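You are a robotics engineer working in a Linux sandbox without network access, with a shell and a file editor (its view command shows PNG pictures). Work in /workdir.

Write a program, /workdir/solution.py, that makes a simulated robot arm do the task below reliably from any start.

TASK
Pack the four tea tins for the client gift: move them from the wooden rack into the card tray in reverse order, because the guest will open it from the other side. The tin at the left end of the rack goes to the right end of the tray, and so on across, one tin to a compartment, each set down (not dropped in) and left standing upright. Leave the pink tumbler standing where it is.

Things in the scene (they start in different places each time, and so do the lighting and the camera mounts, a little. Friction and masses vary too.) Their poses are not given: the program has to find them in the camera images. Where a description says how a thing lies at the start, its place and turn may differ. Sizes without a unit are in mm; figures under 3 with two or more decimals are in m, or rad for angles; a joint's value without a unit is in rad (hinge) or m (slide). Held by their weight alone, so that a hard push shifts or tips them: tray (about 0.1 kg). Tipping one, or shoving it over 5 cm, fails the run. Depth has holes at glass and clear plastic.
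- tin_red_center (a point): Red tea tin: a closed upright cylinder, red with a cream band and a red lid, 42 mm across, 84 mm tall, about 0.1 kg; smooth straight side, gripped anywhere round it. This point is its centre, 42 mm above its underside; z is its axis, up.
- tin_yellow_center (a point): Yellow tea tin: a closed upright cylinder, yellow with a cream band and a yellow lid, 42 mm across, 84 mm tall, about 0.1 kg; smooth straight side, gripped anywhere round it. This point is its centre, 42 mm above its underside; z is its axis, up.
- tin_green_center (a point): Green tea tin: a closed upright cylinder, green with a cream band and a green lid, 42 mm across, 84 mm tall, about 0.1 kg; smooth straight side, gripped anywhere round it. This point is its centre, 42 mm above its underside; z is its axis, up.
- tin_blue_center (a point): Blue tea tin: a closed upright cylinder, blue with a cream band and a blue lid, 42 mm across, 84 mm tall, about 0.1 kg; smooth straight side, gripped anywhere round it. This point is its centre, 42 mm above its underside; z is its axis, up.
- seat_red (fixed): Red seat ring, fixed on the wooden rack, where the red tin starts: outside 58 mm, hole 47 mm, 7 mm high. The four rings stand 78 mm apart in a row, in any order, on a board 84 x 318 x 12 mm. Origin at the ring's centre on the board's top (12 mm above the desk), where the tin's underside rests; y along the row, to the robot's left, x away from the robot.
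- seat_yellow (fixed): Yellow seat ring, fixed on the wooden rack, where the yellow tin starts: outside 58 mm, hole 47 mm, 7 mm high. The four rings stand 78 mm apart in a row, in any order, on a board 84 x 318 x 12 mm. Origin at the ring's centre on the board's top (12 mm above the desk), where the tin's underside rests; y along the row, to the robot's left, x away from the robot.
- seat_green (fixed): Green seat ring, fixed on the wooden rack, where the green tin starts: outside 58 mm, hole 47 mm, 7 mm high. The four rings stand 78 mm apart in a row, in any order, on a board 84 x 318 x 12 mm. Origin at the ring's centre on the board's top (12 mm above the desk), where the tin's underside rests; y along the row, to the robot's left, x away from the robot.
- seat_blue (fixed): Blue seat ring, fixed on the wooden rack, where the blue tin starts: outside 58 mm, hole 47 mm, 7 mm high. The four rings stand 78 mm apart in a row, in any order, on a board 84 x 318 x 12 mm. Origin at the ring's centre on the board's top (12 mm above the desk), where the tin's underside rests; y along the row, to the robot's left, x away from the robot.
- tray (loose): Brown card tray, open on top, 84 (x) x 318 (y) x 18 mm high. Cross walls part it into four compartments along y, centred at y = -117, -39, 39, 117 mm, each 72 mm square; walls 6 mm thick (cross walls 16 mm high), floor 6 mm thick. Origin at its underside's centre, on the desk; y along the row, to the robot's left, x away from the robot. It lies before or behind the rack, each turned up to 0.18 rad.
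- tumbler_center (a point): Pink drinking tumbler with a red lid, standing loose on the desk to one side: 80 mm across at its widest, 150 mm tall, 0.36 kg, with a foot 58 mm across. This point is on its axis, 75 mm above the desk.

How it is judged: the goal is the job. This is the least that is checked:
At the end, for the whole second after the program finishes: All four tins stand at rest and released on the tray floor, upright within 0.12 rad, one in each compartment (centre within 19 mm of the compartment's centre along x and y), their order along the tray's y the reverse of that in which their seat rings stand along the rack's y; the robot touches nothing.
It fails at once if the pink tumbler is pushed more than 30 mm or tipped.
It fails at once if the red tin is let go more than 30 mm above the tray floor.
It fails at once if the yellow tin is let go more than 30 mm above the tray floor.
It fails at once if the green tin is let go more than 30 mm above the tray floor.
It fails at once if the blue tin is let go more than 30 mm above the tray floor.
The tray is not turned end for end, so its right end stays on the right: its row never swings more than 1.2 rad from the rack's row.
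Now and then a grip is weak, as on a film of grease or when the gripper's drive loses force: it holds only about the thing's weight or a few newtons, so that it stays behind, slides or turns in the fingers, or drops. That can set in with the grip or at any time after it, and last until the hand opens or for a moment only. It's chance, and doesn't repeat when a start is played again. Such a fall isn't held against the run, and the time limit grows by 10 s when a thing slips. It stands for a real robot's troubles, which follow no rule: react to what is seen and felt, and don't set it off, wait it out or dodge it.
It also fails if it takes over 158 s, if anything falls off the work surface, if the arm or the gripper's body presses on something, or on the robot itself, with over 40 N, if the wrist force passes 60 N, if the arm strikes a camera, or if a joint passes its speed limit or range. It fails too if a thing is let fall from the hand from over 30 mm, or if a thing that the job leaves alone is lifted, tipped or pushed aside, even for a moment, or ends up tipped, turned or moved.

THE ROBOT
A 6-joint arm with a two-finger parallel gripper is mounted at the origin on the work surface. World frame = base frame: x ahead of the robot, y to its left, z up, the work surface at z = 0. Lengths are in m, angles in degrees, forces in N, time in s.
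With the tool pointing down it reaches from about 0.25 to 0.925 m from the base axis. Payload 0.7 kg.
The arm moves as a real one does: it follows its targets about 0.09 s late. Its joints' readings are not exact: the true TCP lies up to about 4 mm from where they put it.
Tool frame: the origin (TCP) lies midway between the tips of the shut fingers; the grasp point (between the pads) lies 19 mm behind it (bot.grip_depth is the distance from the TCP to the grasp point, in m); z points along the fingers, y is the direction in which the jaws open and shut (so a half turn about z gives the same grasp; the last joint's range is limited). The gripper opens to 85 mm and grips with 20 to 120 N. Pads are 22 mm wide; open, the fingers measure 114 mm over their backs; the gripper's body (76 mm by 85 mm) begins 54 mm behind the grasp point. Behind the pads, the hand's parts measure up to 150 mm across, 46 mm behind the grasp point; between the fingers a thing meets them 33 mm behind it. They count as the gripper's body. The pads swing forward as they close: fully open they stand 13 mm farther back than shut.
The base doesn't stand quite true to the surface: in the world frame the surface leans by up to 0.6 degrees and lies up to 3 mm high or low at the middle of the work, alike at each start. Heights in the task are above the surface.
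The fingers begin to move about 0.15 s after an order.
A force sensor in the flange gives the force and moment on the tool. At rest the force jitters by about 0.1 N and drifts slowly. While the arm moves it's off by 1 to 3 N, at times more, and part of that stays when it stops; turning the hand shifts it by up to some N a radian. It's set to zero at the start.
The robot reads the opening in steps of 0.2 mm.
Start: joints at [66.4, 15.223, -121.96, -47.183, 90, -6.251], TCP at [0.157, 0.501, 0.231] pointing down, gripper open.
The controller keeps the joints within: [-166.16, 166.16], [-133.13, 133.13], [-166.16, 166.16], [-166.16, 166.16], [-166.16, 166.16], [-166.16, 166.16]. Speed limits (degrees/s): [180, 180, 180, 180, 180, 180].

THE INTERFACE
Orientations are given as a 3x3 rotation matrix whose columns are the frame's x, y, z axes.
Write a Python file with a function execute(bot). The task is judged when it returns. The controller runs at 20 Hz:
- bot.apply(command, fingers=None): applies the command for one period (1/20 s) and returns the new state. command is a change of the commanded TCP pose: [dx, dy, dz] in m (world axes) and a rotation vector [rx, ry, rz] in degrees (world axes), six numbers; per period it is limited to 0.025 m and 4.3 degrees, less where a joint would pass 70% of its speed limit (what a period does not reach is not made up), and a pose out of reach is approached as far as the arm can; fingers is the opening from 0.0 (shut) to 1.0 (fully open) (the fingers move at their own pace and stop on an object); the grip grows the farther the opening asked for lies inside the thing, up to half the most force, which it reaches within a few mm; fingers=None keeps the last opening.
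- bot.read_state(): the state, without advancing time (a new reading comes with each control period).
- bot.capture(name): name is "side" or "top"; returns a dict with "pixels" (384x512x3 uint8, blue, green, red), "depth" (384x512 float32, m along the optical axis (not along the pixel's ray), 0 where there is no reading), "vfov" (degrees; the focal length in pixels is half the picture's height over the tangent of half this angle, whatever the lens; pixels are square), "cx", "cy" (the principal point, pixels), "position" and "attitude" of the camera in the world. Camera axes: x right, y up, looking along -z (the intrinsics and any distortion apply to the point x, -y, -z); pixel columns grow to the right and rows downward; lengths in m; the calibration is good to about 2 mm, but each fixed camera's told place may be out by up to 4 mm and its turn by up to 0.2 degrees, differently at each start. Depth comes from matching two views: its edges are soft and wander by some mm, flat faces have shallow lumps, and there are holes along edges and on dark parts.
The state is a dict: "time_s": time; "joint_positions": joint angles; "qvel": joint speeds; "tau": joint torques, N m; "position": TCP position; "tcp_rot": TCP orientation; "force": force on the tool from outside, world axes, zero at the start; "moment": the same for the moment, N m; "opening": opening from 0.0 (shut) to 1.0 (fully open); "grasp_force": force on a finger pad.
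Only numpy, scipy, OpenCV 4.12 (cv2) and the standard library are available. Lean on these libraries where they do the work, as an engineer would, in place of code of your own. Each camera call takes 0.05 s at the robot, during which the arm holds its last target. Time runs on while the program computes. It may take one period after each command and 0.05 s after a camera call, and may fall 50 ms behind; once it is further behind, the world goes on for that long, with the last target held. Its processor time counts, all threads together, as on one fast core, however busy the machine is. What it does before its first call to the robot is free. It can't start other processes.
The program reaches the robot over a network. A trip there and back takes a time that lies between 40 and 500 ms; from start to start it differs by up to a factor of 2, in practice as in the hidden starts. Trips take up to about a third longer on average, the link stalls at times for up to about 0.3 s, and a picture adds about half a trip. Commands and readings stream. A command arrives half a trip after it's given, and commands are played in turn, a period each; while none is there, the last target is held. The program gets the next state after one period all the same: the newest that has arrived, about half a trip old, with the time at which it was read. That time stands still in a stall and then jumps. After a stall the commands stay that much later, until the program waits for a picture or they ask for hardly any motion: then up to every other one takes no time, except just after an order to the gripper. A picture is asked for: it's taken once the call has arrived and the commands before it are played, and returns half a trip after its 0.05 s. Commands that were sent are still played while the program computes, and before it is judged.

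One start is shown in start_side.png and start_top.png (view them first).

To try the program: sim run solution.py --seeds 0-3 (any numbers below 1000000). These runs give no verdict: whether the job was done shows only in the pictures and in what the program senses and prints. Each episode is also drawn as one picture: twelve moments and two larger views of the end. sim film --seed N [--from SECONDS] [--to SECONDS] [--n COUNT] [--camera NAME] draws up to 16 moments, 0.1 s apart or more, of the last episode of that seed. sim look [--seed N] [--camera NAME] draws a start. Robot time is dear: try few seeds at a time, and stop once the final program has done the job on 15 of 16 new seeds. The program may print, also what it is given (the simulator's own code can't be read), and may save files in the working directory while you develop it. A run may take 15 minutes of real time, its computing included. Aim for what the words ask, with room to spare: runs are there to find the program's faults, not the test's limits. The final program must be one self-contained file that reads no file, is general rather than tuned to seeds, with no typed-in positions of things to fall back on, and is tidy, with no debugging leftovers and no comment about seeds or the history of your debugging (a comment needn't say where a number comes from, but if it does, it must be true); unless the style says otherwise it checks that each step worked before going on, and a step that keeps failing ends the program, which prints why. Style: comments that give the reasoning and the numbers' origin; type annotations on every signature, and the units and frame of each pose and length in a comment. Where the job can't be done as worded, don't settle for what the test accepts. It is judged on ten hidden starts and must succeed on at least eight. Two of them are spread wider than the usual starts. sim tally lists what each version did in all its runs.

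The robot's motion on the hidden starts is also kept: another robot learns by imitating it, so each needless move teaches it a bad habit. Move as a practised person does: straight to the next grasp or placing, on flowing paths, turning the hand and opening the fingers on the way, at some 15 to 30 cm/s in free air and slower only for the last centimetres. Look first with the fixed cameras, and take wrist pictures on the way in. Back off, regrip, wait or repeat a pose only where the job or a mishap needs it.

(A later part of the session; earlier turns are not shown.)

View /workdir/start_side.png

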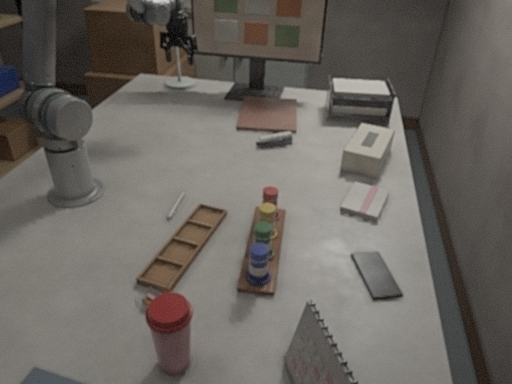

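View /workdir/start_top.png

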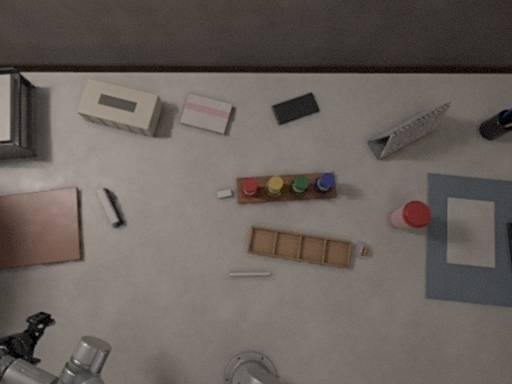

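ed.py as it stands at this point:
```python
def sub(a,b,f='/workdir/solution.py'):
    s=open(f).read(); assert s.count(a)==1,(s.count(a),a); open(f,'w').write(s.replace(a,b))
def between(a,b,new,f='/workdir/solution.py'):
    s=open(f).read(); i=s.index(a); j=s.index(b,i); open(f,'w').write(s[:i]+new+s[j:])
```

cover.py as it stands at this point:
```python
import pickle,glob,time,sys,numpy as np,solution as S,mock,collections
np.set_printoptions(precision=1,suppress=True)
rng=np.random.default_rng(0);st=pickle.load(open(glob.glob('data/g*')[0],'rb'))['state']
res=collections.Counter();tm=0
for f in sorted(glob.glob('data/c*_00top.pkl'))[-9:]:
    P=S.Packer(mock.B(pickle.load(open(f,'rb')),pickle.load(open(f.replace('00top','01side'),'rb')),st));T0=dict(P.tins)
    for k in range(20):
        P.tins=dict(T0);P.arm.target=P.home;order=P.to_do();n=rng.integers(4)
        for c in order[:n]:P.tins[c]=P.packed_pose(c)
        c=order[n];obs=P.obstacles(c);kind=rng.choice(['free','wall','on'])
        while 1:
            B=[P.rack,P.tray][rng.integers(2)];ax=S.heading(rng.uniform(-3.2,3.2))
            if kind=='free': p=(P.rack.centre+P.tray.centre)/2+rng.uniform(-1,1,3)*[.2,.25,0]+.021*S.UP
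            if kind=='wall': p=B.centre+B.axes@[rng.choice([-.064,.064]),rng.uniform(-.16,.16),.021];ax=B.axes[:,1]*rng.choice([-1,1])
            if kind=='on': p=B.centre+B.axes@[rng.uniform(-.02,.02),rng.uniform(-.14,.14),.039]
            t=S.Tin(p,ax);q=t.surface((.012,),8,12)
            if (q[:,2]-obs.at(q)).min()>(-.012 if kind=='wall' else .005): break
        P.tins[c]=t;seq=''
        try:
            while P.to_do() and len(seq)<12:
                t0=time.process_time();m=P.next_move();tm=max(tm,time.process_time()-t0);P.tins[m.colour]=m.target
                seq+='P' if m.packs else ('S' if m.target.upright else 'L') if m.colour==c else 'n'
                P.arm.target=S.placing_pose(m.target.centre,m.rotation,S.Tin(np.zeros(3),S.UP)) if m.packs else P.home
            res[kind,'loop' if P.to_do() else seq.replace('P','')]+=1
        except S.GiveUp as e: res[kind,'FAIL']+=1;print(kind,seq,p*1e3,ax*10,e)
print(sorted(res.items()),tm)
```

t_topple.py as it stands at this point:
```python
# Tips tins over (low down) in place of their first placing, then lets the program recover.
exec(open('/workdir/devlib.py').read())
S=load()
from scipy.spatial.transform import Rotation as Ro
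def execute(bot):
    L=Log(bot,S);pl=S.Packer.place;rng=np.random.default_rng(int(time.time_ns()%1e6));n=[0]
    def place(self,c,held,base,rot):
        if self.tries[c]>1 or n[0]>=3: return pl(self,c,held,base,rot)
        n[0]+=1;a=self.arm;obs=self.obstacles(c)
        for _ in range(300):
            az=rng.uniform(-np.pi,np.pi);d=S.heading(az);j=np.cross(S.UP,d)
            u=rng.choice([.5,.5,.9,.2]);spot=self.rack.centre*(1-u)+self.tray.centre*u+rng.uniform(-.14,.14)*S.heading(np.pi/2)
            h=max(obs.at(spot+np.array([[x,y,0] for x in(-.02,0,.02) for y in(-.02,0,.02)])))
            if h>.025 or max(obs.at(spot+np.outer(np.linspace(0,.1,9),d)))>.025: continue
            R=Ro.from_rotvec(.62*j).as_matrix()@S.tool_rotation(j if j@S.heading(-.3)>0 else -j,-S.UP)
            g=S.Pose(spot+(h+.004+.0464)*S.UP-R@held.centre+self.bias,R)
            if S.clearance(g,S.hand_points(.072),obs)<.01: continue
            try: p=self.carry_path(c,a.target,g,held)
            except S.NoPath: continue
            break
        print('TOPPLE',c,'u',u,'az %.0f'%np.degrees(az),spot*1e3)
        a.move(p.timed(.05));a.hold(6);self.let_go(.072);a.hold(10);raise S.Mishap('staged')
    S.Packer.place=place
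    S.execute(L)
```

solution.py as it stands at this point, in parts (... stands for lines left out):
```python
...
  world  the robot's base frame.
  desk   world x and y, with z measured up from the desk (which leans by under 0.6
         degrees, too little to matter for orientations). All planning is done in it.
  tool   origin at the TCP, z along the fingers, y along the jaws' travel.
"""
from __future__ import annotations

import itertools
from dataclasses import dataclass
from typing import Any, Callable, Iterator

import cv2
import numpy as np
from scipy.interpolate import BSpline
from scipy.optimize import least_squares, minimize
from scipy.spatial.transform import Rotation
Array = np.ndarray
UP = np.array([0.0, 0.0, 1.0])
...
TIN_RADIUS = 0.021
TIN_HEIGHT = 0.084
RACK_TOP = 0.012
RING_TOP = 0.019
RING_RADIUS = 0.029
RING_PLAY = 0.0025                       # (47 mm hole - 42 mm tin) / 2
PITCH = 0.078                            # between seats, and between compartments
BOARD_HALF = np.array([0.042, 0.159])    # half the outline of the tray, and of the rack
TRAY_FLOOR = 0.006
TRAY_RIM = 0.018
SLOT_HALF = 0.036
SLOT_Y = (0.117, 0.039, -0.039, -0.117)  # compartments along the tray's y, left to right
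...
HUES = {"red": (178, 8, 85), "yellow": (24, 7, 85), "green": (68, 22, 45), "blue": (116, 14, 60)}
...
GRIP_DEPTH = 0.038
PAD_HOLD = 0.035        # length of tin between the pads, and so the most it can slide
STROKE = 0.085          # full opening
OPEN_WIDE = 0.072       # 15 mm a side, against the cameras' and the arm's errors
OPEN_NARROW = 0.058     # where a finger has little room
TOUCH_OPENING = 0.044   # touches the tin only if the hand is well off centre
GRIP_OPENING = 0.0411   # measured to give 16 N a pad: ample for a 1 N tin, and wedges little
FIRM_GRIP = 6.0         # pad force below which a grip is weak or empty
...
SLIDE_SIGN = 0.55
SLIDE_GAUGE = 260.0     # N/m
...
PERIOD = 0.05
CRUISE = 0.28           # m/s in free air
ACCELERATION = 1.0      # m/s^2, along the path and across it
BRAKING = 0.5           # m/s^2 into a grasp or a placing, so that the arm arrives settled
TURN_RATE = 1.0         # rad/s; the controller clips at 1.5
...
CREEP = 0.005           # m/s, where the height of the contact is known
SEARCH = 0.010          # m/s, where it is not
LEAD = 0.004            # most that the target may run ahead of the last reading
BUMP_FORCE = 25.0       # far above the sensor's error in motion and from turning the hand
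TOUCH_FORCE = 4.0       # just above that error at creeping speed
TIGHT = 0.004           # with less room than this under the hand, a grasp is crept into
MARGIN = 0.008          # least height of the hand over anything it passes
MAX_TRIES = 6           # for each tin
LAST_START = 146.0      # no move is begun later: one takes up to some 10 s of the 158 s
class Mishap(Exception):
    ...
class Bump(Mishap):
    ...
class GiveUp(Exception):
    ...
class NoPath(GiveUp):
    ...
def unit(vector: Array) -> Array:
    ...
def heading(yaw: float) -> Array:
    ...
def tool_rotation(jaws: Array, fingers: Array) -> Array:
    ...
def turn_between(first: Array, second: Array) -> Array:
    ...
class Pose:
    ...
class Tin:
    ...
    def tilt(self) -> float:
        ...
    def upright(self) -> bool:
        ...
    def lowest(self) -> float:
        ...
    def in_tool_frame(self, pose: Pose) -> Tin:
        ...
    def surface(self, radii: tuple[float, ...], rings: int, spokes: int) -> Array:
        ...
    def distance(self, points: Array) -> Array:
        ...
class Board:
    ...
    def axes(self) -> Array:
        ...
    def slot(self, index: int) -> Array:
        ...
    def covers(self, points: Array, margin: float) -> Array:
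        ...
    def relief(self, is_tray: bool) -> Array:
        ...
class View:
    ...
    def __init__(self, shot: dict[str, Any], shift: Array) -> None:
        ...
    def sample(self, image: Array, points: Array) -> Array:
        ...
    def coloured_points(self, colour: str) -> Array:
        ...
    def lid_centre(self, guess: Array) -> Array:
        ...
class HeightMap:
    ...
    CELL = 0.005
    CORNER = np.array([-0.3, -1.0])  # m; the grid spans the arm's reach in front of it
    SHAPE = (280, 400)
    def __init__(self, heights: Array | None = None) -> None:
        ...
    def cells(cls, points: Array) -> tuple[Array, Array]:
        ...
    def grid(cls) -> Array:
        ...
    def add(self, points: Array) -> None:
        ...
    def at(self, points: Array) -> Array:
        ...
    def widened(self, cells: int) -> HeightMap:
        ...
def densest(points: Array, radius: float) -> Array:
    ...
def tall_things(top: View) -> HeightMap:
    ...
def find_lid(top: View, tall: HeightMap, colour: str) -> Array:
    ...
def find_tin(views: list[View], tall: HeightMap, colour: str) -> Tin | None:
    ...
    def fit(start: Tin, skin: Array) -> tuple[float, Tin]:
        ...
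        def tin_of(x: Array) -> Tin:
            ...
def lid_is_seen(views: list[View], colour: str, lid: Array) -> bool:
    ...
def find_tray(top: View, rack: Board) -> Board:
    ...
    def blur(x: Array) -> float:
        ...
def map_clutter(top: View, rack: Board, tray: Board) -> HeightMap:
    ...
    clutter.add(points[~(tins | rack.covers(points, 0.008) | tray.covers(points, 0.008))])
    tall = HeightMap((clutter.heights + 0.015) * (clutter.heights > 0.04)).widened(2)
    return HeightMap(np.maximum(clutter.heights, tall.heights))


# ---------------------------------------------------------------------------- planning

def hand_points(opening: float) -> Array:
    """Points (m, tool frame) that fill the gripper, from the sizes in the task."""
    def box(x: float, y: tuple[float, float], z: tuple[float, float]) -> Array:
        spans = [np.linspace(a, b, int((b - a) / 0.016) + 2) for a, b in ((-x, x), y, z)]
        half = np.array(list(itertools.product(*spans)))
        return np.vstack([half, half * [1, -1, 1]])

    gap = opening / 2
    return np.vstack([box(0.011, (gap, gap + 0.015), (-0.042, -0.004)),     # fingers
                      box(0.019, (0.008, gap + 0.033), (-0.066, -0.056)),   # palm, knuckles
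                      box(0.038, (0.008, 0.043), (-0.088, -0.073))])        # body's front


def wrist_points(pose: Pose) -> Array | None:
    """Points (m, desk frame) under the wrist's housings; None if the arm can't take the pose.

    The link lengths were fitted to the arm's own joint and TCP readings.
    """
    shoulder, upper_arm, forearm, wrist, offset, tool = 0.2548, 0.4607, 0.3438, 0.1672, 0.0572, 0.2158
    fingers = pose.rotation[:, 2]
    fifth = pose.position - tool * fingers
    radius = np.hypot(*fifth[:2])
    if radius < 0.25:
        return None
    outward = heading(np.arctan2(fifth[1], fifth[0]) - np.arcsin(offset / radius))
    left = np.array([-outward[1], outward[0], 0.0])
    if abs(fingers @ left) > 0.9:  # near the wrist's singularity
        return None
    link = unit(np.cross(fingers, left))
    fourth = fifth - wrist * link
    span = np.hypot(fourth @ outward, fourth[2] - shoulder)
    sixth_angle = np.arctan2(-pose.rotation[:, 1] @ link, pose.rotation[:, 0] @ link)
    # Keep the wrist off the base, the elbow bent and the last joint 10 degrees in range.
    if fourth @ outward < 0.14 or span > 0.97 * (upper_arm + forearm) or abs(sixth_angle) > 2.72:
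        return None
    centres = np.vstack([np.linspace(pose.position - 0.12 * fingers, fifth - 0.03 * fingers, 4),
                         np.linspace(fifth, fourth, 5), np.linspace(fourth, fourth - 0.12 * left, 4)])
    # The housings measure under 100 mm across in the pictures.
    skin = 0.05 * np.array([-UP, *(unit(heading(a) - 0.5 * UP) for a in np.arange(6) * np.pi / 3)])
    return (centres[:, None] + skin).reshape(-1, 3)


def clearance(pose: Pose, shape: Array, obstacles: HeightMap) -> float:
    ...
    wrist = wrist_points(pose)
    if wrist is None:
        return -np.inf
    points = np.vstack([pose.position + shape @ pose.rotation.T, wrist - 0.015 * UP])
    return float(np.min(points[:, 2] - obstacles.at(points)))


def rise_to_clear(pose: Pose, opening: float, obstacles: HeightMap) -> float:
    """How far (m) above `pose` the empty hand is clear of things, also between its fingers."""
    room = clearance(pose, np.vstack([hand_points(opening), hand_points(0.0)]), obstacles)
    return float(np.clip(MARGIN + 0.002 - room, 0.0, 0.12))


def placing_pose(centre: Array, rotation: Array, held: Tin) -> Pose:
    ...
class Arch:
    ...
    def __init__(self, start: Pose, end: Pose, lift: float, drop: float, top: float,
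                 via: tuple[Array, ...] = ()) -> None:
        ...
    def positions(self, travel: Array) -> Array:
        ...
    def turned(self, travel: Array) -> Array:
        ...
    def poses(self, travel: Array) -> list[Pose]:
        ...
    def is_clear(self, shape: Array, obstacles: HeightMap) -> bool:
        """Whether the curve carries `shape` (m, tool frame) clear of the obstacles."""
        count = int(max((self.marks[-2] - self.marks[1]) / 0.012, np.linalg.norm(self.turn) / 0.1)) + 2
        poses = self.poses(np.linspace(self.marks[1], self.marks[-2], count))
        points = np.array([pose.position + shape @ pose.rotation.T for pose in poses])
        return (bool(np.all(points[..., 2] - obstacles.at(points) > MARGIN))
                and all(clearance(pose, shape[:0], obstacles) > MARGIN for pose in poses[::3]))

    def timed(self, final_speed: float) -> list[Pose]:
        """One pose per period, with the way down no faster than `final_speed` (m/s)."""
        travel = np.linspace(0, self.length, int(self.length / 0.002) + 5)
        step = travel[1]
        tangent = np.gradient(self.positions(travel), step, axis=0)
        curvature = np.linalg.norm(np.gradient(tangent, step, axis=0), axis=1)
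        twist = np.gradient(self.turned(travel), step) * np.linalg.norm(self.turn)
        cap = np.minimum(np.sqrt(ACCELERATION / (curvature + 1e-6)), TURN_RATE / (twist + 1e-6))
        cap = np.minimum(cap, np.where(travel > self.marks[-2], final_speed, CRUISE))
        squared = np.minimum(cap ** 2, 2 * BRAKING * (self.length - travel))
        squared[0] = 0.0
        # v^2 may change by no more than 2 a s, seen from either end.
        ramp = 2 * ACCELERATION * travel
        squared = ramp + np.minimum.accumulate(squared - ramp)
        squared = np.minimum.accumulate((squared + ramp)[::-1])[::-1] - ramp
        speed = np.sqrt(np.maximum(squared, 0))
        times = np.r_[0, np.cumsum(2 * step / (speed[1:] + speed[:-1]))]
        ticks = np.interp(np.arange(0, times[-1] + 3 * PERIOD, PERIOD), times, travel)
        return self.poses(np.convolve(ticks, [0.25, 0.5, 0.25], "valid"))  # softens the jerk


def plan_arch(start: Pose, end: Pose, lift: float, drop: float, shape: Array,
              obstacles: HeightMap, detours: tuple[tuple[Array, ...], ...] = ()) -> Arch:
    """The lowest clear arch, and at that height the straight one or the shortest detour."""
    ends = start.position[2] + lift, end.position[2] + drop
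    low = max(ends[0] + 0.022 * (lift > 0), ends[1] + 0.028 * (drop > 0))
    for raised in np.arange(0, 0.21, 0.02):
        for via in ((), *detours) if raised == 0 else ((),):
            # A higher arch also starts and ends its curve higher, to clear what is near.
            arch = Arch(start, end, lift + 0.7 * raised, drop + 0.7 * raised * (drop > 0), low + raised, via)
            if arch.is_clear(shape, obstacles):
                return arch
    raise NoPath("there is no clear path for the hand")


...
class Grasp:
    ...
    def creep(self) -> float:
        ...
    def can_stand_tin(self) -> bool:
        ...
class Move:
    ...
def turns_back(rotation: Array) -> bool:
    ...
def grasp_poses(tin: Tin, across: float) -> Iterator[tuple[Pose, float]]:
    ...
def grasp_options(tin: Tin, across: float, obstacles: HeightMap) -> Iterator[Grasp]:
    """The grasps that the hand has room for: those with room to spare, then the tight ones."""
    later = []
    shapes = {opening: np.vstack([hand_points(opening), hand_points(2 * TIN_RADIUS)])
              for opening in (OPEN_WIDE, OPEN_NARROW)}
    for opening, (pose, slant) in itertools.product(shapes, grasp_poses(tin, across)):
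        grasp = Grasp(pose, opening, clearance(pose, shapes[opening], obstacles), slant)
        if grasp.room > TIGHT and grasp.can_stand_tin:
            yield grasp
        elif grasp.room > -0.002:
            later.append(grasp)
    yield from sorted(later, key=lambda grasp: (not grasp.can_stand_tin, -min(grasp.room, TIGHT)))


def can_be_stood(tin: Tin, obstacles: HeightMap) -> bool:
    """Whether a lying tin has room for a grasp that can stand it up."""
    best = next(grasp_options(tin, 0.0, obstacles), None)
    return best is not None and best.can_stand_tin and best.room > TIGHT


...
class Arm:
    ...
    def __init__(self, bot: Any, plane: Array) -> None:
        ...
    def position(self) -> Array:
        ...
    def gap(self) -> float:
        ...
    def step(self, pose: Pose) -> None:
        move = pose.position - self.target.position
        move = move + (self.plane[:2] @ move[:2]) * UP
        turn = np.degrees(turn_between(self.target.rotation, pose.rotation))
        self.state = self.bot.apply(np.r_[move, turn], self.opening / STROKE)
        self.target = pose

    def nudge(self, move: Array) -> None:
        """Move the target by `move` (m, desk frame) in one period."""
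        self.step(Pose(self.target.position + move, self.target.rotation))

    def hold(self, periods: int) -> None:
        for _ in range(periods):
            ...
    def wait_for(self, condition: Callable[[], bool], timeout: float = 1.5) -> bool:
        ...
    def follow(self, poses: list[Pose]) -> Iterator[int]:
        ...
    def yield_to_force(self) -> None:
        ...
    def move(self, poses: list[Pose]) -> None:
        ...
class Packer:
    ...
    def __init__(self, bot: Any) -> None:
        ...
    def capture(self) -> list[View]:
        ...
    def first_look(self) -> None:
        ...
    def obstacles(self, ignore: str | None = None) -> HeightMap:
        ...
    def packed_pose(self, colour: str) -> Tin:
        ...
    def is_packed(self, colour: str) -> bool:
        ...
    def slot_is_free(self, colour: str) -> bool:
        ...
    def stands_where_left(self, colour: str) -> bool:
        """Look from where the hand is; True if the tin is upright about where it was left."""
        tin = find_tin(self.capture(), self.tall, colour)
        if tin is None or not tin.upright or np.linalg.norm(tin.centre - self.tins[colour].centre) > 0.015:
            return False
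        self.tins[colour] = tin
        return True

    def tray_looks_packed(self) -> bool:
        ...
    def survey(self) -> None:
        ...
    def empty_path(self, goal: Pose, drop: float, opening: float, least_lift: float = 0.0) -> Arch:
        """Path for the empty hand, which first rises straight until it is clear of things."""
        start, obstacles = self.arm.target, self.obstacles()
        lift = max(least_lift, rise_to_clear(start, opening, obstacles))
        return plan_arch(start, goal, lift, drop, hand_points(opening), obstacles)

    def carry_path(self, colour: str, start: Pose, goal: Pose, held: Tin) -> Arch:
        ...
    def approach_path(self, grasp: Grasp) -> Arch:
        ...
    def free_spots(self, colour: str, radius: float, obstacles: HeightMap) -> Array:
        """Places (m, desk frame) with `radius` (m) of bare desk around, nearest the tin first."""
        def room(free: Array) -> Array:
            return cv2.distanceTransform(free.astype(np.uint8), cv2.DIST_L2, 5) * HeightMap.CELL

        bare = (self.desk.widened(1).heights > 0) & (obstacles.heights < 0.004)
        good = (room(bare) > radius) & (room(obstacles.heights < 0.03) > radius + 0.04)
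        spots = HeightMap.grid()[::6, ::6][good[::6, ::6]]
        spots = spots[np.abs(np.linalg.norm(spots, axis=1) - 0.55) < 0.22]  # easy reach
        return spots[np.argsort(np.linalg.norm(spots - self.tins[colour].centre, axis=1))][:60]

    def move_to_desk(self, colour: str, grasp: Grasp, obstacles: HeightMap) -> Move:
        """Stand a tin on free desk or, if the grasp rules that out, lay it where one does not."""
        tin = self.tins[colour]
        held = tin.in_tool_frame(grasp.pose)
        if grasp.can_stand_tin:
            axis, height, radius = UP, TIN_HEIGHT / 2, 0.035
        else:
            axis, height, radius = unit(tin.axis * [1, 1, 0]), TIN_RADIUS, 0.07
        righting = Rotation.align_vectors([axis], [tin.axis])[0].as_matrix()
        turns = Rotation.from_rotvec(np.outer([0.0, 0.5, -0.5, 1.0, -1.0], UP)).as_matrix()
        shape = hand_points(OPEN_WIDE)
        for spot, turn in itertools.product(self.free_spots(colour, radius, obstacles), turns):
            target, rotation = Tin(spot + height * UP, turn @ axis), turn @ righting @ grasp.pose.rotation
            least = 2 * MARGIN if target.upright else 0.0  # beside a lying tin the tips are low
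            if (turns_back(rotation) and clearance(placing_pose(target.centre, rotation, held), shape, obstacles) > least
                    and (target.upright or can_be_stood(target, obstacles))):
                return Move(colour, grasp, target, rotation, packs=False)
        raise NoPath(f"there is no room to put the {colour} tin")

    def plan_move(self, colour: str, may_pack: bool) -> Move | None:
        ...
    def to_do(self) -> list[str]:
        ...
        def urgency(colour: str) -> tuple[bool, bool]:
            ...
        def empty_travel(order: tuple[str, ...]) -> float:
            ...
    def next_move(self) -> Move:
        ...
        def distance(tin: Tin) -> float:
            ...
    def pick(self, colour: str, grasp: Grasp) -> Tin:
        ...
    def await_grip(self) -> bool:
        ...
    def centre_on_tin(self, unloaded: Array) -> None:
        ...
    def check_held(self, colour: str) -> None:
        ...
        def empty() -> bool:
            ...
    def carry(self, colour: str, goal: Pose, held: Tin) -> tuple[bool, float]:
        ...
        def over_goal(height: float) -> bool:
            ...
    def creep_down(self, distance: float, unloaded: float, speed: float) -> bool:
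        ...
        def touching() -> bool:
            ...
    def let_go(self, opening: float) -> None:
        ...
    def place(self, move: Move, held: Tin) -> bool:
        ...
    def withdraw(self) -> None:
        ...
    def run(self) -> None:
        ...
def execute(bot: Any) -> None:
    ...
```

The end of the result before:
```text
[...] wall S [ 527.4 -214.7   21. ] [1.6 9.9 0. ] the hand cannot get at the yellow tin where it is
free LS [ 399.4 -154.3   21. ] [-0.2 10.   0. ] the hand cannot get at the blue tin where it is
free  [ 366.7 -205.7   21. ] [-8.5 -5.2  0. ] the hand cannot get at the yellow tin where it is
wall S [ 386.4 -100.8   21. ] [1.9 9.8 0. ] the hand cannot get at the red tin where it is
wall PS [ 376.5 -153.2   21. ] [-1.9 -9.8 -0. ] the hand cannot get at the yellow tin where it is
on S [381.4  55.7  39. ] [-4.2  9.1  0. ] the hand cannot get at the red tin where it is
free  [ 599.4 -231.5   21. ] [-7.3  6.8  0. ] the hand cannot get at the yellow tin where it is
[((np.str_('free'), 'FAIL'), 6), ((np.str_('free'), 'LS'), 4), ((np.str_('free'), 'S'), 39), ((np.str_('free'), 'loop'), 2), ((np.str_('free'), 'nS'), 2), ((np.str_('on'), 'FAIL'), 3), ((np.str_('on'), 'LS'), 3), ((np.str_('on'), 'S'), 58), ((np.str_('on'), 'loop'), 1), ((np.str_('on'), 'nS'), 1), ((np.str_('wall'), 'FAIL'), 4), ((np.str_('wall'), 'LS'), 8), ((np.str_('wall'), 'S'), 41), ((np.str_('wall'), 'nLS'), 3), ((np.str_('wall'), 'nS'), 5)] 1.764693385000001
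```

```bash
cd /workdir; python3 - <<'E'
from ed import *
sub("def hand_points(","@functools.cache\ndef hand_points(")
sub("import itertools\n","import functools\nimport itertools\n")
sub('''print(kind,seq,p*1e3,ax*10,e)''','''print(kind,seq,p*1e3,ax*10,e);why(P)''','cover.py')
sub('''            res[kind,'loop' ''','''            if P.to_do(): print('LOOP',seq,p*1e3,ax*10,{k:v.centre*1e3 for k,v in P.tins.items()},P.rack.centre,P.tray.centre)
            res[kind,'loop' ''','cover.py')
sub('''res=collections''','''def why(P):
    c=P.to_do()[0];t=P.tins[c];ob=P.obstacles(c);G=list(S.grasp_options(t,P.tray.yaw,ob));r=collections.Counter()
    for g in G:
        try:
            st='desk';m=S.Move(c,g,P.packed_pose(c),S.tool_rotation(S.heading(P.tray.yaw),-S.UP),True) if t.upright else P.move_to_desk(c,g,ob)
            st='appr';P.approach_path(g);st='carry';h=t.in_tool_frame(g.pose);P.carry_path(c,g.pose,S.placing_pose(m.target.centre,m.rotation,h),h)
        except S.NoPath: r[st]+=1
    print('     ',t.centre*1e3,t.axis,len(G),dict(r))
res=collections''','cover.py')
E
export OMP_NUM_THREADS=1 OPENBLAS_NUM_THREADS=1; python3 cover.py
```

```text
wall nL [331.   19.3  21. ] [ -0.2 -10.   -0. ] the hand cannot get at the green tin where it is
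      [ 330. -100.   21.] [-0. -1.  0.] 48 {'appr': 48}
LOOP LLLLLLLLLLLL [376.  -74.3  21. ] [-7.9  6.1  0. ] {'yellow': array([395.8,  55.6,  48. ]), 'red': array([397.6, 133.5,  48. ]), 'blue': array([399.3, 211.5,  48. ]), 'green': array([ 390., -130.,   21.])} [0.6 0.1 0. ] [0.4 0.2 0. ]
free  [ 315.1 -101.4   21. ] [-7.3 -6.9  0. ] the hand cannot get at the green tin where it is
      [ 315.1 -101.4   21. ] [-0.7 -0.7  0. ] 18 {'appr': 18}
on S [ 469.  -280.3   39. ] [5.5 8.4 0. ] the hand cannot get at the yellow tin where it is
      [ 360. -190.   42.] [0. 0. 1.] 20 {'appr': 20}
on PS [ 452.2 -180.8   39. ] [9.7 2.6 0. ] the hand cannot get at the blue tin where it is
      [ 330. -190.   42.] [0. 0. 1.] 20 {'appr': 20}
free L [ 521.3 -330.3   21. ] [-8.6 -5.2  0. ] the hand cannot get at the green tin where it is
      [ 330. -340.   21.] [-0.9 -0.5  0. ] 48 {'appr': 48}
free S [ 599.2 -305.8   21. ] [ 8.8 -4.7  0. ] the hand cannot get at the red tin where it is
      [ 390. -370.   42.] [0. 0. 1.] 20 {'appr': 20}
wall S [ 527.4 -214.7   21. ] [1.6 9.9 0. ] the hand cannot get at the yellow tin where it is
      [ 360. -220.   42.] [0. 0. 1.] 20 {'appr': 20}
free LS [ 399.4 -154.3   21. ] [-0.2 10.   0. ] the hand cannot get at the blue tin where it is
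      [ 330. -160.   42.] [0. 0. 1.] 20 {'appr': 20}
free  [ 366.7 -205.7   21. ] [-8.5 -5.2  0. ] the hand cannot get at the yellow tin where it is
      [ 366.7 -205.7   21. ] [-0.9 -0.5  0. ] 46 {'appr': 46}
LOOP LLLLLLLLLLLL [509.6   0.9  39. ] [-4.4 -9.   0. ] {'red': array([698.4, -23.2,  48. ]), 'yellow': array([360., -40.,  21.]), 'blue': array([708.4, 132.5,  48. ]), 'green': array([509.1, -81.2,  54. ])} [0.5 0.  0. ] [0.7 0.1 0. ]
LOOP LLLLLLLLLLLL [ 436.4 -171.9   21. ] [-9.9 -1.4  0. ] {'red': array([ 420., -190.,   21.]), 'yellow': array([515.3,  74.3,  54. ]), 'blue': array([513.5,  -3.6,  54. ]), 'green': array([509.1, -81.2,  54. ])} [0.5 0.  0. ] [0.7 0.1 0. ]
wall S [ 386.4 -100.8   21. ] [1.9 9.8 0. ] the hand cannot get at the red tin where it is
      [ 330. -100.   42.] [0. 0. 1.] 20 {'appr': 20}
wall PS [ 376.5 -153.2   21. ] [-1.9 -9.8 -0. ] the hand cannot get at the yellow tin where it is
      [ 330. -190.   42.] [0. 0. 1.] 20 {'appr': 20}
on S [381.4  55.7  39. ] [-4.2  9.1  0. ] the hand cannot get at the red tin where it is
      [330. -40.  42.] [0. 0. 1.] 22 {'appr': 22}
free  [ 599.4 -231.5   21. ] [-7.3  6.8  0. ] the hand cannot get at the yellow tin where it is
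      [ 599.4 -231.5   21. ] [-0.7  0.7  0. ] 0 {}
[((np.str_('free'), 'FAIL'), 6), ((np.str_('free'), 'LS'), 4), ((np.str_('free'), 'S'), 39), ((np.str_('free'), 'loop'), 2), ((np.str_('free'), 'nS'), 2), ((np.str_('on'), 'FAIL'), 3), ((np.str_('on'), 'LS'), 3), ((np.str_('on'), 'S'), 58), ((np.str_('on'), 'loop'), 1), ((np.str_('on'), 'nS'), 1), ((np.str_('wall'), 'FAIL'), 4), ((np.str_('wall'), 'LS'), 8), ((np.str_('wall'), 'S'), 41), ((np.str_('wall'), 'nLS'), 3), ((np.str_('wall'), 'nS'), 5)] 1.624735999000002
```

```bash
cd /workdir; python3 - <<'E'
from ed import *
sub('''    # Keep the wrist off the base, the elbow bent and the last joint 10 degrees in range.
    if fourth @ outward < 0.14 or span > 0.97 * (upper_arm + forearm) or abs(sixth_angle) > 2.72:
''','''    elbow_cosine = (span ** 2 - upper_arm ** 2 - forearm ** 2) / (2 * upper_arm * forearm)
    # Keep the wrist off the base, and the elbow (20 to 165 degrees) and the last joint in range.
    if fourth @ outward < 0.1 or not -0.966 < elbow_cosine < 0.94 or abs(sixth_angle) > 2.72:
''')
sub('''        for via in ((), *detours) if raised == 0 else ((),):
''','''        for via in ((), *(detours if raised == 0 else detours[:1])):
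''')
sub('''        return plan_arch(start, goal, lift, drop, hand_points(opening), obstacles)
''','''        # Should the straight way pass too near the base, bow out from it.
        middle = (start.position + goal.position) / 2
        bow = middle + 0.15 * unit(middle * [1, 1, 0])
        return plan_arch(start, goal, lift, drop, hand_points(opening), obstacles, ((bow,),))
''')
sub("- 0.55) < 0.22]","- 0.58) < 0.18]")
sub("np.outer([0.0, 0.5, -0.5, 1.0, -1.0], UP)","np.outer([0.0, 0.5, -0.5, 1.0, -1.0, 1.7, -1.7], UP)")
sub('''    """Whether a lying tin has room for a grasp that can stand it up."""
''','''    """Whether a lying tin has room for a grasp that can stand it up."""
    if tin.axis @ unit(tin.centre) < 0.0:  # to come from the base's side the wrist must stoop
        return False
''')
E
export OMP_NUM_THREADS=1 OPENBLAS_NUM_THREADS=1; python3 cover.py
```

```text
free  [ 599.4 -231.5   21. ] [-7.3  6.8  0. ] the hand cannot get at the yellow tin where it is
      [ 599.4 -231.5   21. ] [-0.7  0.7  0. ] 0 {}
[((np.str_('free'), 'FAIL'), 1), ((np.str_('free'), 'LS'), 5), ((np.str_('free'), 'S'), 45), ((np.str_('free'), 'nS'), 2), ((np.str_('on'), 'LS'), 4), ((np.str_('on'), 'S'), 61), ((np.str_('on'), 'nS'), 1), ((np.str_('wall'), 'LS'), 8), ((np.str_('wall'), 'S'), 45), ((np.str_('wall'), 'nLS'), 3), ((np.str_('wall'), 'nS'), 5)] 0.5276105100000001
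```

```bash
cd /workdir; python3 - <<'E'
from ed import *
f='t_topple.py'
sub('''    def place(self,c,held,base,rot):
        if self.tries[c]>1 or n[0]>=3: return pl(self,c,held,base,rot)
''','''    def place(self,m,held):
        c=m.colour
        if self.tries[c]>1 or n[0]>=3 or not m.packs or self.arm.state['time_s']>85: return pl(self,m,held)
        if not stay:
            stay.append(1);z=self.arm.target.position[2]
            L.hook=lambda f: .044/.085 if self.arm.target.position[2]<z+.045 else (setattr(L,'hook',None) or f)
            try: return pl(self,m,held)
            finally: L.hook=None
''',f)
sub("n=[0]","n=[0];stay=[]",f)
sub("[.5,.5,.9,.2]","[.5,1,.9,.1]",f)
E
sim run t_topple.py --seeds 9-11 | grep -v 'centre\|\[  0.   0. 100.\]'
```

```text
seed 9: ran (108.16 s, 1.94 s of it while the program computed)
  peaks (forces smoothed over 0.04 s; joint_speed as a share of its limit): {'wrist_N': 19.93, 'joint_speed': 0.69}
  printed:
    log 16655668348
    0.8-4.9 pick red [-0.4 -0.   4.7]
    Mishap: the red tin slipped out of the fingers.
    6.0-6.9 withdraw  None
    6.9-6.9 stands_where_left red True
    6.9-9.6 pick red [-0.1 -0.   5. ]
       creep True touch at -4.9 mm, cmd -7.5 grip 16.6
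    9.6-13.9 place red True
    13.9-16.3 pick yellow [-0.1 -0.   4.7]
    TOPPLE yellow u 0.5 az 95 [567.3 -49.2   0. ]
    Mishap: staged.
    19.3-20.6 withdraw  None
    20.6-20.6 stands_where_left yellow False
    20.6-24.3 survey  None
          yellow off slot [  90.3 -106.1  -28. ] axis [-8.  99.7 -2.3]
       creep False touch at -14.2 mm, cmd -15.0 grip 0.0
    24.3-32.7 pick yellow [-18.6  -0.    1. ]
       creep True touch at -3.4 mm, cmd -5.8 grip 10.9
    32.7-36.7 place yellow True
    36.7-38.6 withdraw  None
    38.6-38.6 stands_where_left yellow True
    38.6-41.4 pick yellow [ 0.2 -0.   5.4]
       creep True touch at -4.9 mm, cmd -7.3 grip 16.2
    41.4-44.8 place yellow True
    44.8-47.2 pick green [-0.5 -0.   4.7]
    TOPPLE green u 0.1 az -42 [639.5 202.8   0. ]
    Mishap: staged.
    50.5-51.7 withdraw  None
    51.7-51.7 stands_where_left green False
    51.7-55.0 survey  None
          green off slot [260.2 201.3 -19.5] axis [ 95.5 -14.6 -25.9]
    55.0-61.4 pick green [-9.3  0.   1.2]
       creep True touch at 3.9 mm, cmd -0.8 grip 12.7
    61.4-65.0 place green True
    65.0-66.7 withdraw  None
    66.7-66.7 stands_where_left green True
    66.7-69.4 pick green [-0.4 -0.   5.4]
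       creep True touch at -5.2 mm, cmd -7.8 grip 16.5
    69.4-73.3 place green True
    73.3-75.8 pick blue [-0.4 -0.   4.7]
    TOPPLE blue u 0.1 az -47 [639.4 188.    0. ]
    Mishap: staged.
    79.0-80.3 withdraw  None
    80.3-80.3 stands_where_left blue False
    80.3-83.7 survey  None
          blue off slot [257.4 123.4 -18.6] axis [ 87.6 -42.4 -22.9]
       creep False touch at -14.0 mm, cmd -15.0 grip 0.0
    83.7-92.6 pick blue [-6.   0.   1.6]
       creep True touch at -0.9 mm, cmd -4.3 grip 11.0
    92.6-96.8 place blue True
    96.8-98.4 withdraw  None
    98.4-98.4 stands_where_left blue True
    98.4-101.2 pick blue [-0.4 -0.   5. ]
       creep True touch at -3.1 mm, cmd -5.5 grip 16.0
    101.2-104.6 place blue True
    104.6-105.7 withdraw  None
    105.7-105.7 tray_looks_packed  True
    Done: all four tins are seen upright in their compartments.
seed 10: ran (30.78 s, 0.88 s of it while the program computed)
  peaks (forces smoothed over 0.04 s; joint_speed as a share of its limit): {'wrist_N': 13.69, 'joint_speed': 0.7}
  printed:
    log 16593664435
    1.1-5.5 pick blue [-0.4 -0.   4.6]
    Mishap: the blue tin slipped out of the fingers.
    6.7-7.6 withdraw  None
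    7.6-7.6 stands_where_left blue True
    7.6-10.5 pick blue [-0.  -0.   5.7]
       creep True touch at -4.5 mm, cmd -7.8 grip 16.3
    10.5-14.4 place blue True
    14.4-16.9 pick green [ 0.5 -0.   5.5]
    TOPPLE green u 1.0 az 175 [ 598.3 -132.6    0. ]
    Mishap: staged.
    20.9-22.2 withdraw  None
    22.2-22.2 stands_where_left green False
    22.2-26.4 survey  None
          green off slot [-147.9 -366.7  -28.8] axis [-98.9  15.    1.5]
    Stopped: the hand cannot get at the green tin where it is.
seed 11: ran (94.36 s, 1.88 s of it while the program computed)
  peaks (forces smoothed over 0.04 s; joint_speed as a share of its limit): {'wrist_N': 11.2, 'joint_speed': 0.53}
  printed:
    log 16570446021
    0.8-4.6 pick red [-0.3 -0.   4.7]
    Mishap: the red tin slipped out of the fingers.
    5.6-6.5 withdraw  None
    6.5-6.5 stands_where_left red True
    6.5-9.0 pick red [-0.3 -0.   5.5]
       creep True touch at -5.0 mm, cmd -7.8 grip 16.0
    9.0-12.5 place red True
    12.5-14.8 pick green [-0.1 -0.   5.4]
    TOPPLE green u 0.9 az 23 [656.5 -26.3   0. ]
    Mishap: staged.
    18.4-19.6 withdraw  None
    19.6-19.6 stands_where_left green False
    19.6-23.4 survey  None
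          green off slot [   3.1 -133.6  -15.4] axis [86.1 48.  17.1]
    23.4-29.3 pick red [-0.3 -0.   4.8]
       creep True touch at -3.8 mm, cmd -6.8 grip 15.7
    29.3-33.0 place red True
    33.0-34.2 withdraw  None
    34.2-34.2 stands_where_left red True
    34.2-38.0 pick green [-8.1  0.   2.8]
       creep True touch at -4.5 mm, cmd -7.0 grip 13.8
    38.0-42.2 place green True
    42.2-43.5 withdraw  None
    43.5-43.5 stands_where_left green True
    43.5-46.6 pick red [-0.3 -0.   5.1]
       creep True touch at -3.0 mm, cmd -5.5 grip 15.3
    46.6-49.6 place red True
    49.6-51.7 pick green [-0.5 -0.   5.4]
       creep True touch at -3.6 mm, cmd -6.3 grip 15.5
    51.7-55.2 place green True
    55.2-57.4 pick blue [-0.3 -0.   5.4]
    TOPPLE blue u 0.1 az 48 [507.5 186.    0. ]
    Mishap: staged.
    60.5-61.8 withdraw  None
    61.8-61.8 stands_where_left blue False
    61.8-64.6 survey  None
          blue off slot [-71.5 193.2 -28.3] axis [14.8 98.9  2.1]
       creep False touch at -14.1 mm, cmd -15.0 grip 0.0
    64.6-72.4 pick blue [-18.4  -0.    1.8]
       creep True touch at -5.0 mm, cmd -7.3 grip 10.2
    72.4-76.7 place blue True
    76.7-78.6 withdraw  None
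    78.6-78.6 stands_where_left blue True
    78.6-81.2 pick blue [-0.6 -0.   5.4]
       creep True touch at -3.7 mm, cmd -6.0 grip 15.4
    81.2-84.8 place blue True
    84.8-87.2 pick yellow [ 0.1 -0.   5.3]
       creep True touch at -1.7 mm, cmd -5.0 grip 16.2
    87.2-91.0 place yellow True
    91.0-92.1 withdraw  None
    92.1-92.1 tray_looks_packed  True
    Done: all four tins are seen upright in their compartments.
seed 9 drawn, picture: /workdir/pics/film_24_9.png
seed 10 drawn, picture: /workdir/pics/film_24_10.png
seed 11 drawn, picture: /workdir/pics/film_24_11.png
3 run
```

View /workdir/pics/film_24_10.png

View /workdir/pics/film_24_9.png

```bash
cd /workdir; python3 - <<'E'
import numpy as np
for f in('16655668348','16593664435'):
    A=np.array([[float(x) for x in l.split()] for l in open(f'data/r{f}.txt') if l[0]!='#'])
    dt=A[3:,0]-A[:-3,0];v=abs(A[3:,13:]-A[:-3,13:])/np.maximum(dt,.1)[:,None]
    i=np.argsort(-v.max(1))[:5];print(f,[(A[k,0],int(v[k].argmax())+1,int(v[k].max())) for k in i]);print(A[:,13:].min(0),A[:,13:].max(0)); print(A[-1,1:7])
E
```

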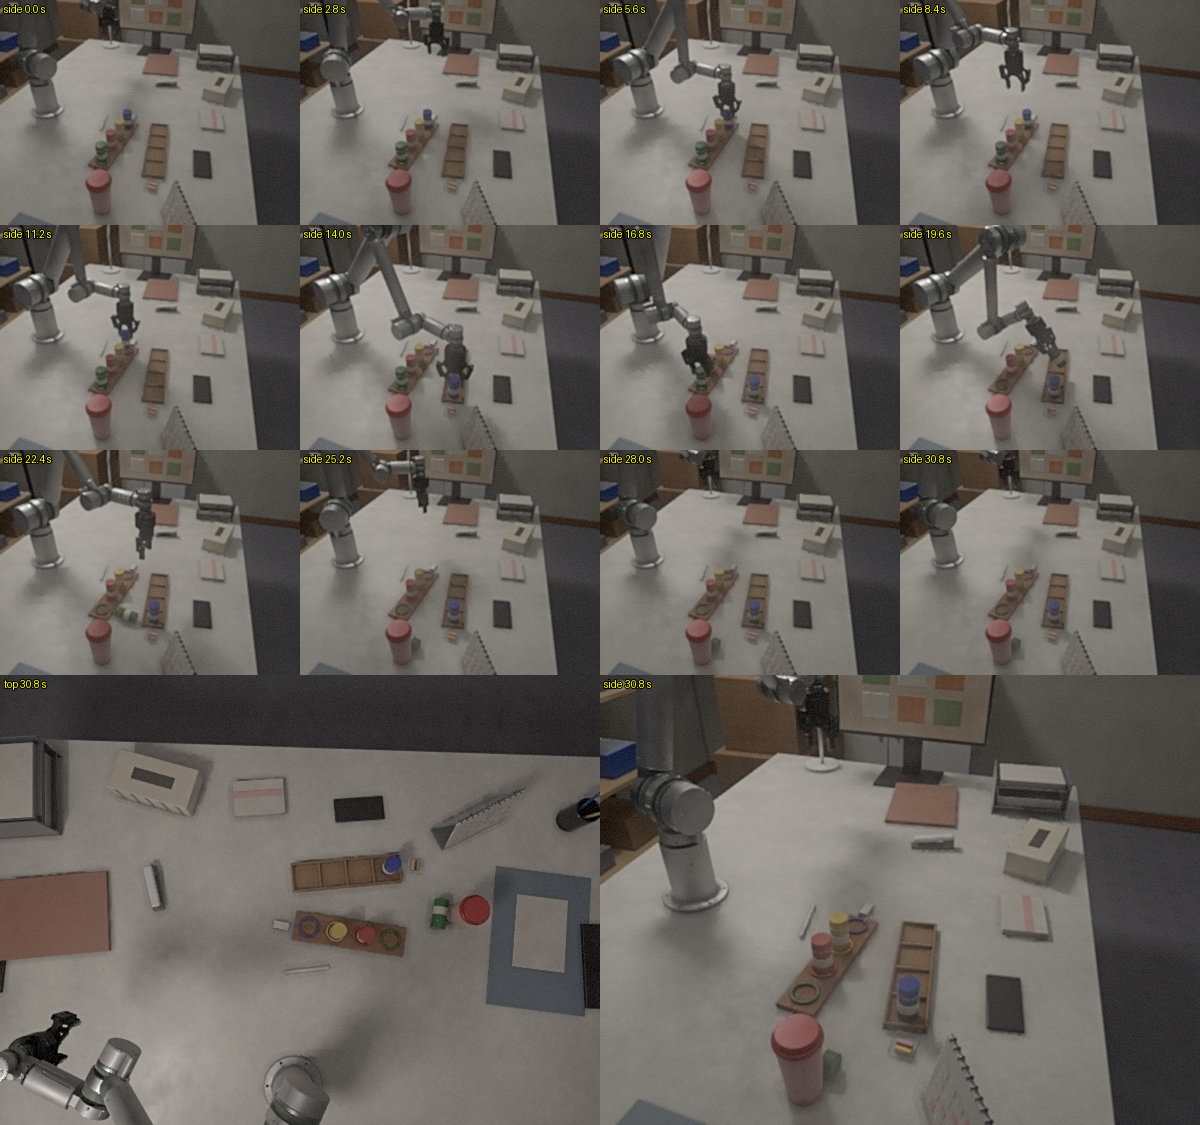

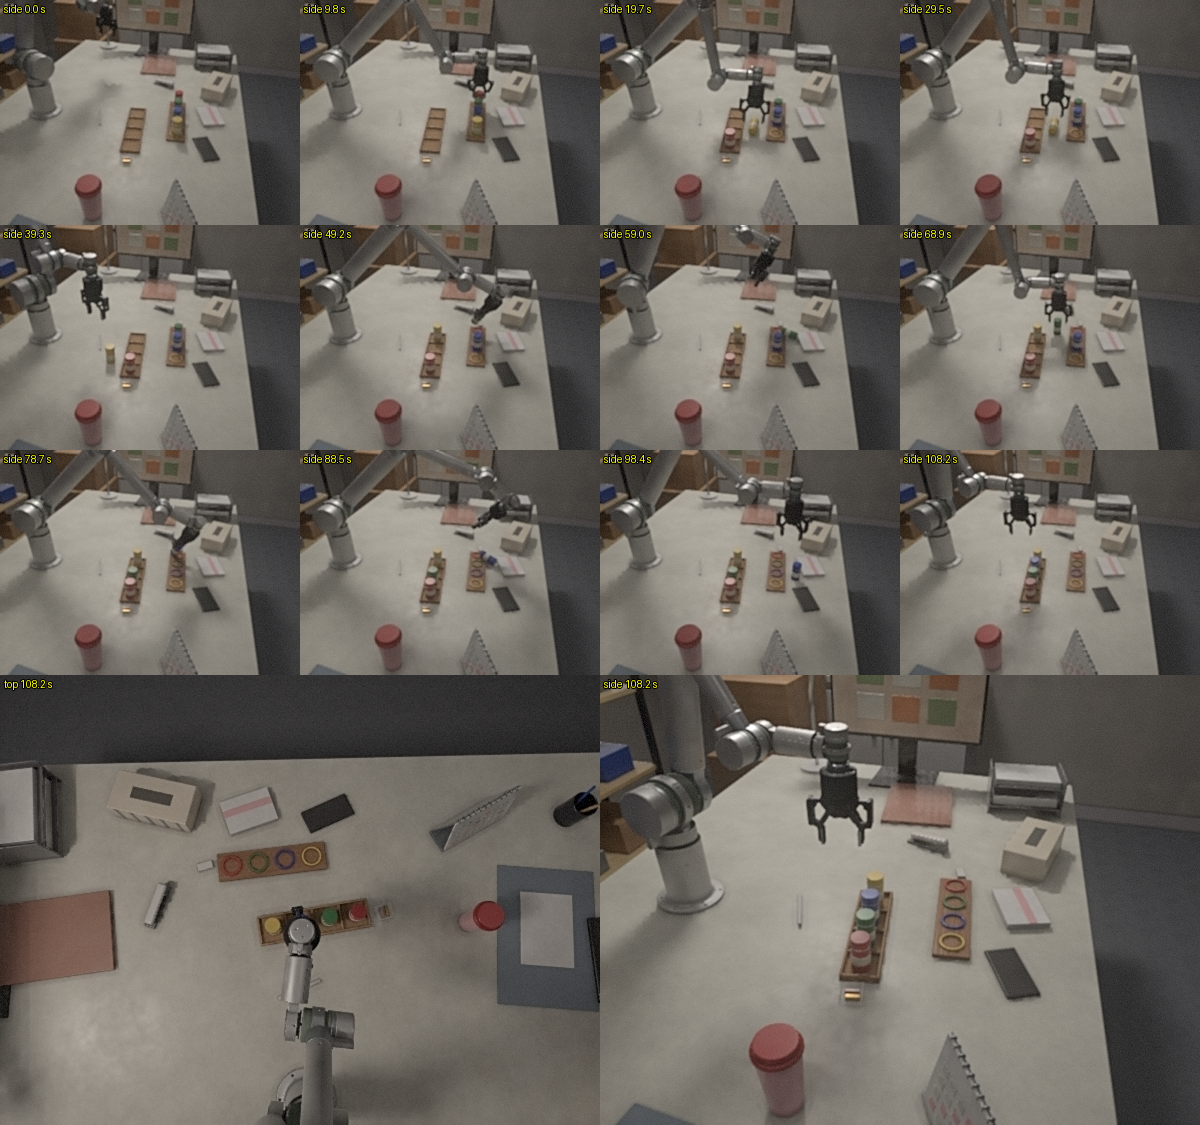

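```text
16655668348 [(np.float64(34.72), 4, 120), (np.float64(34.67), 4, 113), (np.float64(34.77), 4, 113), (np.float64(34.82), 4, 107), (np.float64(34.62), 4, 99)]
[ -51.    0. -151. -104.   55. -155.] [ 66.  73. -35.  38. 150.  17.]
[407.1   2.4 197.9 425.3   3.9 196.4]
16593664435 [(np.float64(21.79), 4, 128), (np.float64(21.73), 4, 126), (np.float64(21.83), 4, 124), (np.float64(21.99), 4, 121), (np.float64(21.93), 4, 120)]
[ -40.    3. -146. -133.   90. -124.] [  66.   59. -106.  -47.  106.   -6.]
[156.4 500.8 230.8 172.4 471.6 229.5]
```

```bash
cd /workdir; python3 - <<'E'
from ed import *
between('def wrist_points','def rise_to_clear','''def solve_arm(poses: list[Pose]) -> tuple[Array, Array]:
    """For each pose the joint angles, and points (m, desk frame) under the wrist's housings.

    The link lengths (m) were fitted to the arm's own joint and TCP readings.
    """
    shoulder, upper_arm, forearm, wrist, offset, tool = 0.2548, 0.4607, 0.3438, 0.1672, 0.0572, 0.2158
    position = np.array([pose.position for pose in poses])
    pads, jaws, fingers = np.array([pose.rotation for pose in poses]).transpose(2, 0, 1)
    fifth = position - tool * fingers  # where the last two axes meet
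    radius = np.maximum(np.hypot(fifth[:, 0], fifth[:, 1]), offset)
    swing = np.arctan2(fifth[:, 1], fifth[:, 0]) - np.arcsin(offset / radius)
    outward = np.column_stack([np.cos(swing), np.sin(swing), np.zeros_like(swing)])
    left = np.cross(UP, outward)       # along the axes of joints 2 to 4
    link = np.cross(fingers, left)     # along the fifth axis
    link /= np.linalg.norm(link, axis=1, keepdims=True) + 1e-9
    fourth = fifth - wrist * link

    def dot(a: Array, b: Array) -> Array:
        return np.sum(a * b, axis=1)

    out, up = dot(fourth, outward), fourth[:, 2] - shoulder
    cosine = (out ** 2 + up ** 2 - upper_arm ** 2 - forearm ** 2) / (2 * upper_arm * forearm)
    elbow = np.arccos(np.clip(cosine, -1, 1))
    lean = np.arctan2(out, up) - np.arctan2(forearm * np.sin(elbow), upper_arm + forearm * np.cos(elbow))
    joints = np.column_stack([swing, lean, -elbow, np.arctan2(dot(link, outward), link[:, 2]) - lean - elbow,
                              np.arccos(np.clip(dot(fingers, left), -1, 1)),
                              np.arctan2(-dot(jaws, link), dot(pads, link))])
    centres = np.concatenate([np.linspace(position - 0.12 * fingers, fifth - 0.03 * fingers, 4, axis=1),
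                              np.linspace(fifth, fourth, 5, axis=1),
                              np.linspace(fourth, fourth - 0.12 * left, 4, axis=1)], axis=1)
    # The housings measure about 100 mm across in the pictures; 15 mm more below is for safety.
    skin = 0.05 * np.array([-UP, *(unit(heading(a) - 0.5 * UP) for a in np.arange(6) * np.pi / 3)]) - 0.015 * UP
    return joints, (centres[:, :, None] + skin).reshape(len(poses), -1, 3)


def clearance(poses: list[Pose], shape: Array, obstacles: HeightMap) -> float:
    """Least height (m) of the wrist and of `shape` (m, tool frame) over the obstacles.

    Minus infinity if the arm cannot take one of the poses.
    """
    joints, wrist = solve_arm(poses)
    if np.any((joints < JOINT_RANGE[0]) | (joints > JOINT_RANGE[1])):
        return -np.inf
    points = np.hstack([wrist, [pose.position + shape @ pose.rotation.T for pose in poses]])
    return float(np.min(points[..., 2] - obstacles.at(points)))


''')
sub('''TIGHT = ''','''JOINT_RATE = 1.5        # rad/s; the controller clips at 2.2, and what it clips is lost
# Inside the controller's limits; also keeps the upper arm from leaning back, the elbow and
# the wrist off their singularities, and the wrist from folding onto the forearm.
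JOINT_RANGE = np.radians([[-150, -15, -165, -135, 25, -156], [150, 90, -20, 90, 155, 156]])
TIGHT = ''')
sub("room = clearance(pose, np.vstack","room = clearance([pose], np.vstack")
sub("clearance(pose, shapes[opening]","clearance([pose], shapes[opening]")
sub('''            if (turns_back(rotation) and clearance(placing_pose(target.centre, rotation, held), shape, obstacles) > least
''','''            pose = placing_pose(target.centre, rotation, held)
            if (turns_back(rotation) and clearance([pose], shape, obstacles) > least
''')
between('''        poses = self.poses(np.linspace(self.marks[1]''','''    def timed''','''        return clearance(self.poses(np.linspace(self.marks[1], self.marks[-2], count)), shape, obstacles) > MARGIN

''')
sub('''        cap = np.minimum(np.sqrt(ACCELERATION / (curvature + 1e-6)), TURN_RATE / (twist + 1e-6))
        cap = np.minimum(cap, np.where(travel > self.marks[-2], final_speed, CRUISE))
''','''        joint_twist = np.abs(np.gradient(solve_arm(self.poses(travel))[0], step, axis=0)).max(axis=1)
        cap = np.min([np.where(travel > self.marks[-2], final_speed, CRUISE),
                      np.sqrt(ACCELERATION / (curvature + 1e-6)),
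                      TURN_RATE / (twist + 1e-6), JOINT_RATE / (joint_twist + 1e-6)], axis=0)
''')
sub('''    def nudge(''','''    def resync(self) -> None:
        """With the arm at rest, make up for any command that the controller has clipped."""
        self.state = self.bot.read_state()
        off_turn = np.linalg.norm(turn_between(self.target.rotation, self.state["tcp_rot"]))
        if np.linalg.norm(self.position - self.target.position) > 0.005 or off_turn > 0.03:
            self.target = Pose(self.position, self.state["tcp_rot"])

    def nudge(''')
sub('''        tin = find_tin(self.capture(), self.tall, colour)
''','''        tin = find_tin(self.capture(), self.tall, colour)
        self.arm.resync()
''')
sub('''        if lost:
''','''        self.arm.resync()
        if lost:
''')
sub("S.clearance(g,","S.clearance([g],",'t_topple.py')
sub("try: p=self.carry_path","if not S.turns_back(R): continue\n            try: p=self.carry_path",'t_topple.py')
E
python3 - <<'E'
import pickle,numpy as np,solution as S
L,_=pickle.load(open('/workdir/data/e0.pkl','rb'))
J=S.solve_arm([S.Pose(s['position'],s['tcp_rot']) for s in L])[0];print(abs(np.degrees(J)-[s['joint_positions'] for s in L]).max(0))
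E
export OMP_NUM_THREADS=1 OPENBLAS_NUM_THREADS=1; python3 mock.py | grep cpu;  python3 cover.py | cut -c1-400
```

```text
[5.85934767e-03 1.00152401e-02 7.32899190e-03 1.07332113e-02
 7.50154592e+01 5.85931475e-03]
cpu [  4.6   5.2  14.5  15.4  17.  338.3] vmax 28.02070790627515
cpu [  5.8   6.5  15.3  20.7  21.7 284. ] vmax 28.006355058309744
cpu [  3.5   4.8  14.6  15.4  16.5 266.8] vmax 28.058733302100215
cpu [  4.3   4.9  14.2  15.6  15.7 255.1] vmax 28.054783945227445
free  [ 599.4 -231.5   21. ] [-7.3  6.8  0. ] the hand cannot get at the yellow tin where it is
      [ 599.4 -231.5   21. ] [-0.7  0.7  0. ] 0 {}
[((np.str_('free'), 'FAIL'), 1), ((np.str_('free'), 'LS'), 11), ((np.str_('free'), 'S'), 39), ((np.str_('free'), 'nS'), 2), ((np.str_('on'), 'LS'), 4), ((np.str_('on'), 'S'), 61), ((np.str_('on'), 'nS'), 1), ((np.str_('wall'), 'LS'), 8), ((np.str_('wall'), 'S'), 45), ((np.str_('wall'), 'nLS'), 3), ((np.str_('wall'), 'nS'), 5)] 0.13610389599999984
```

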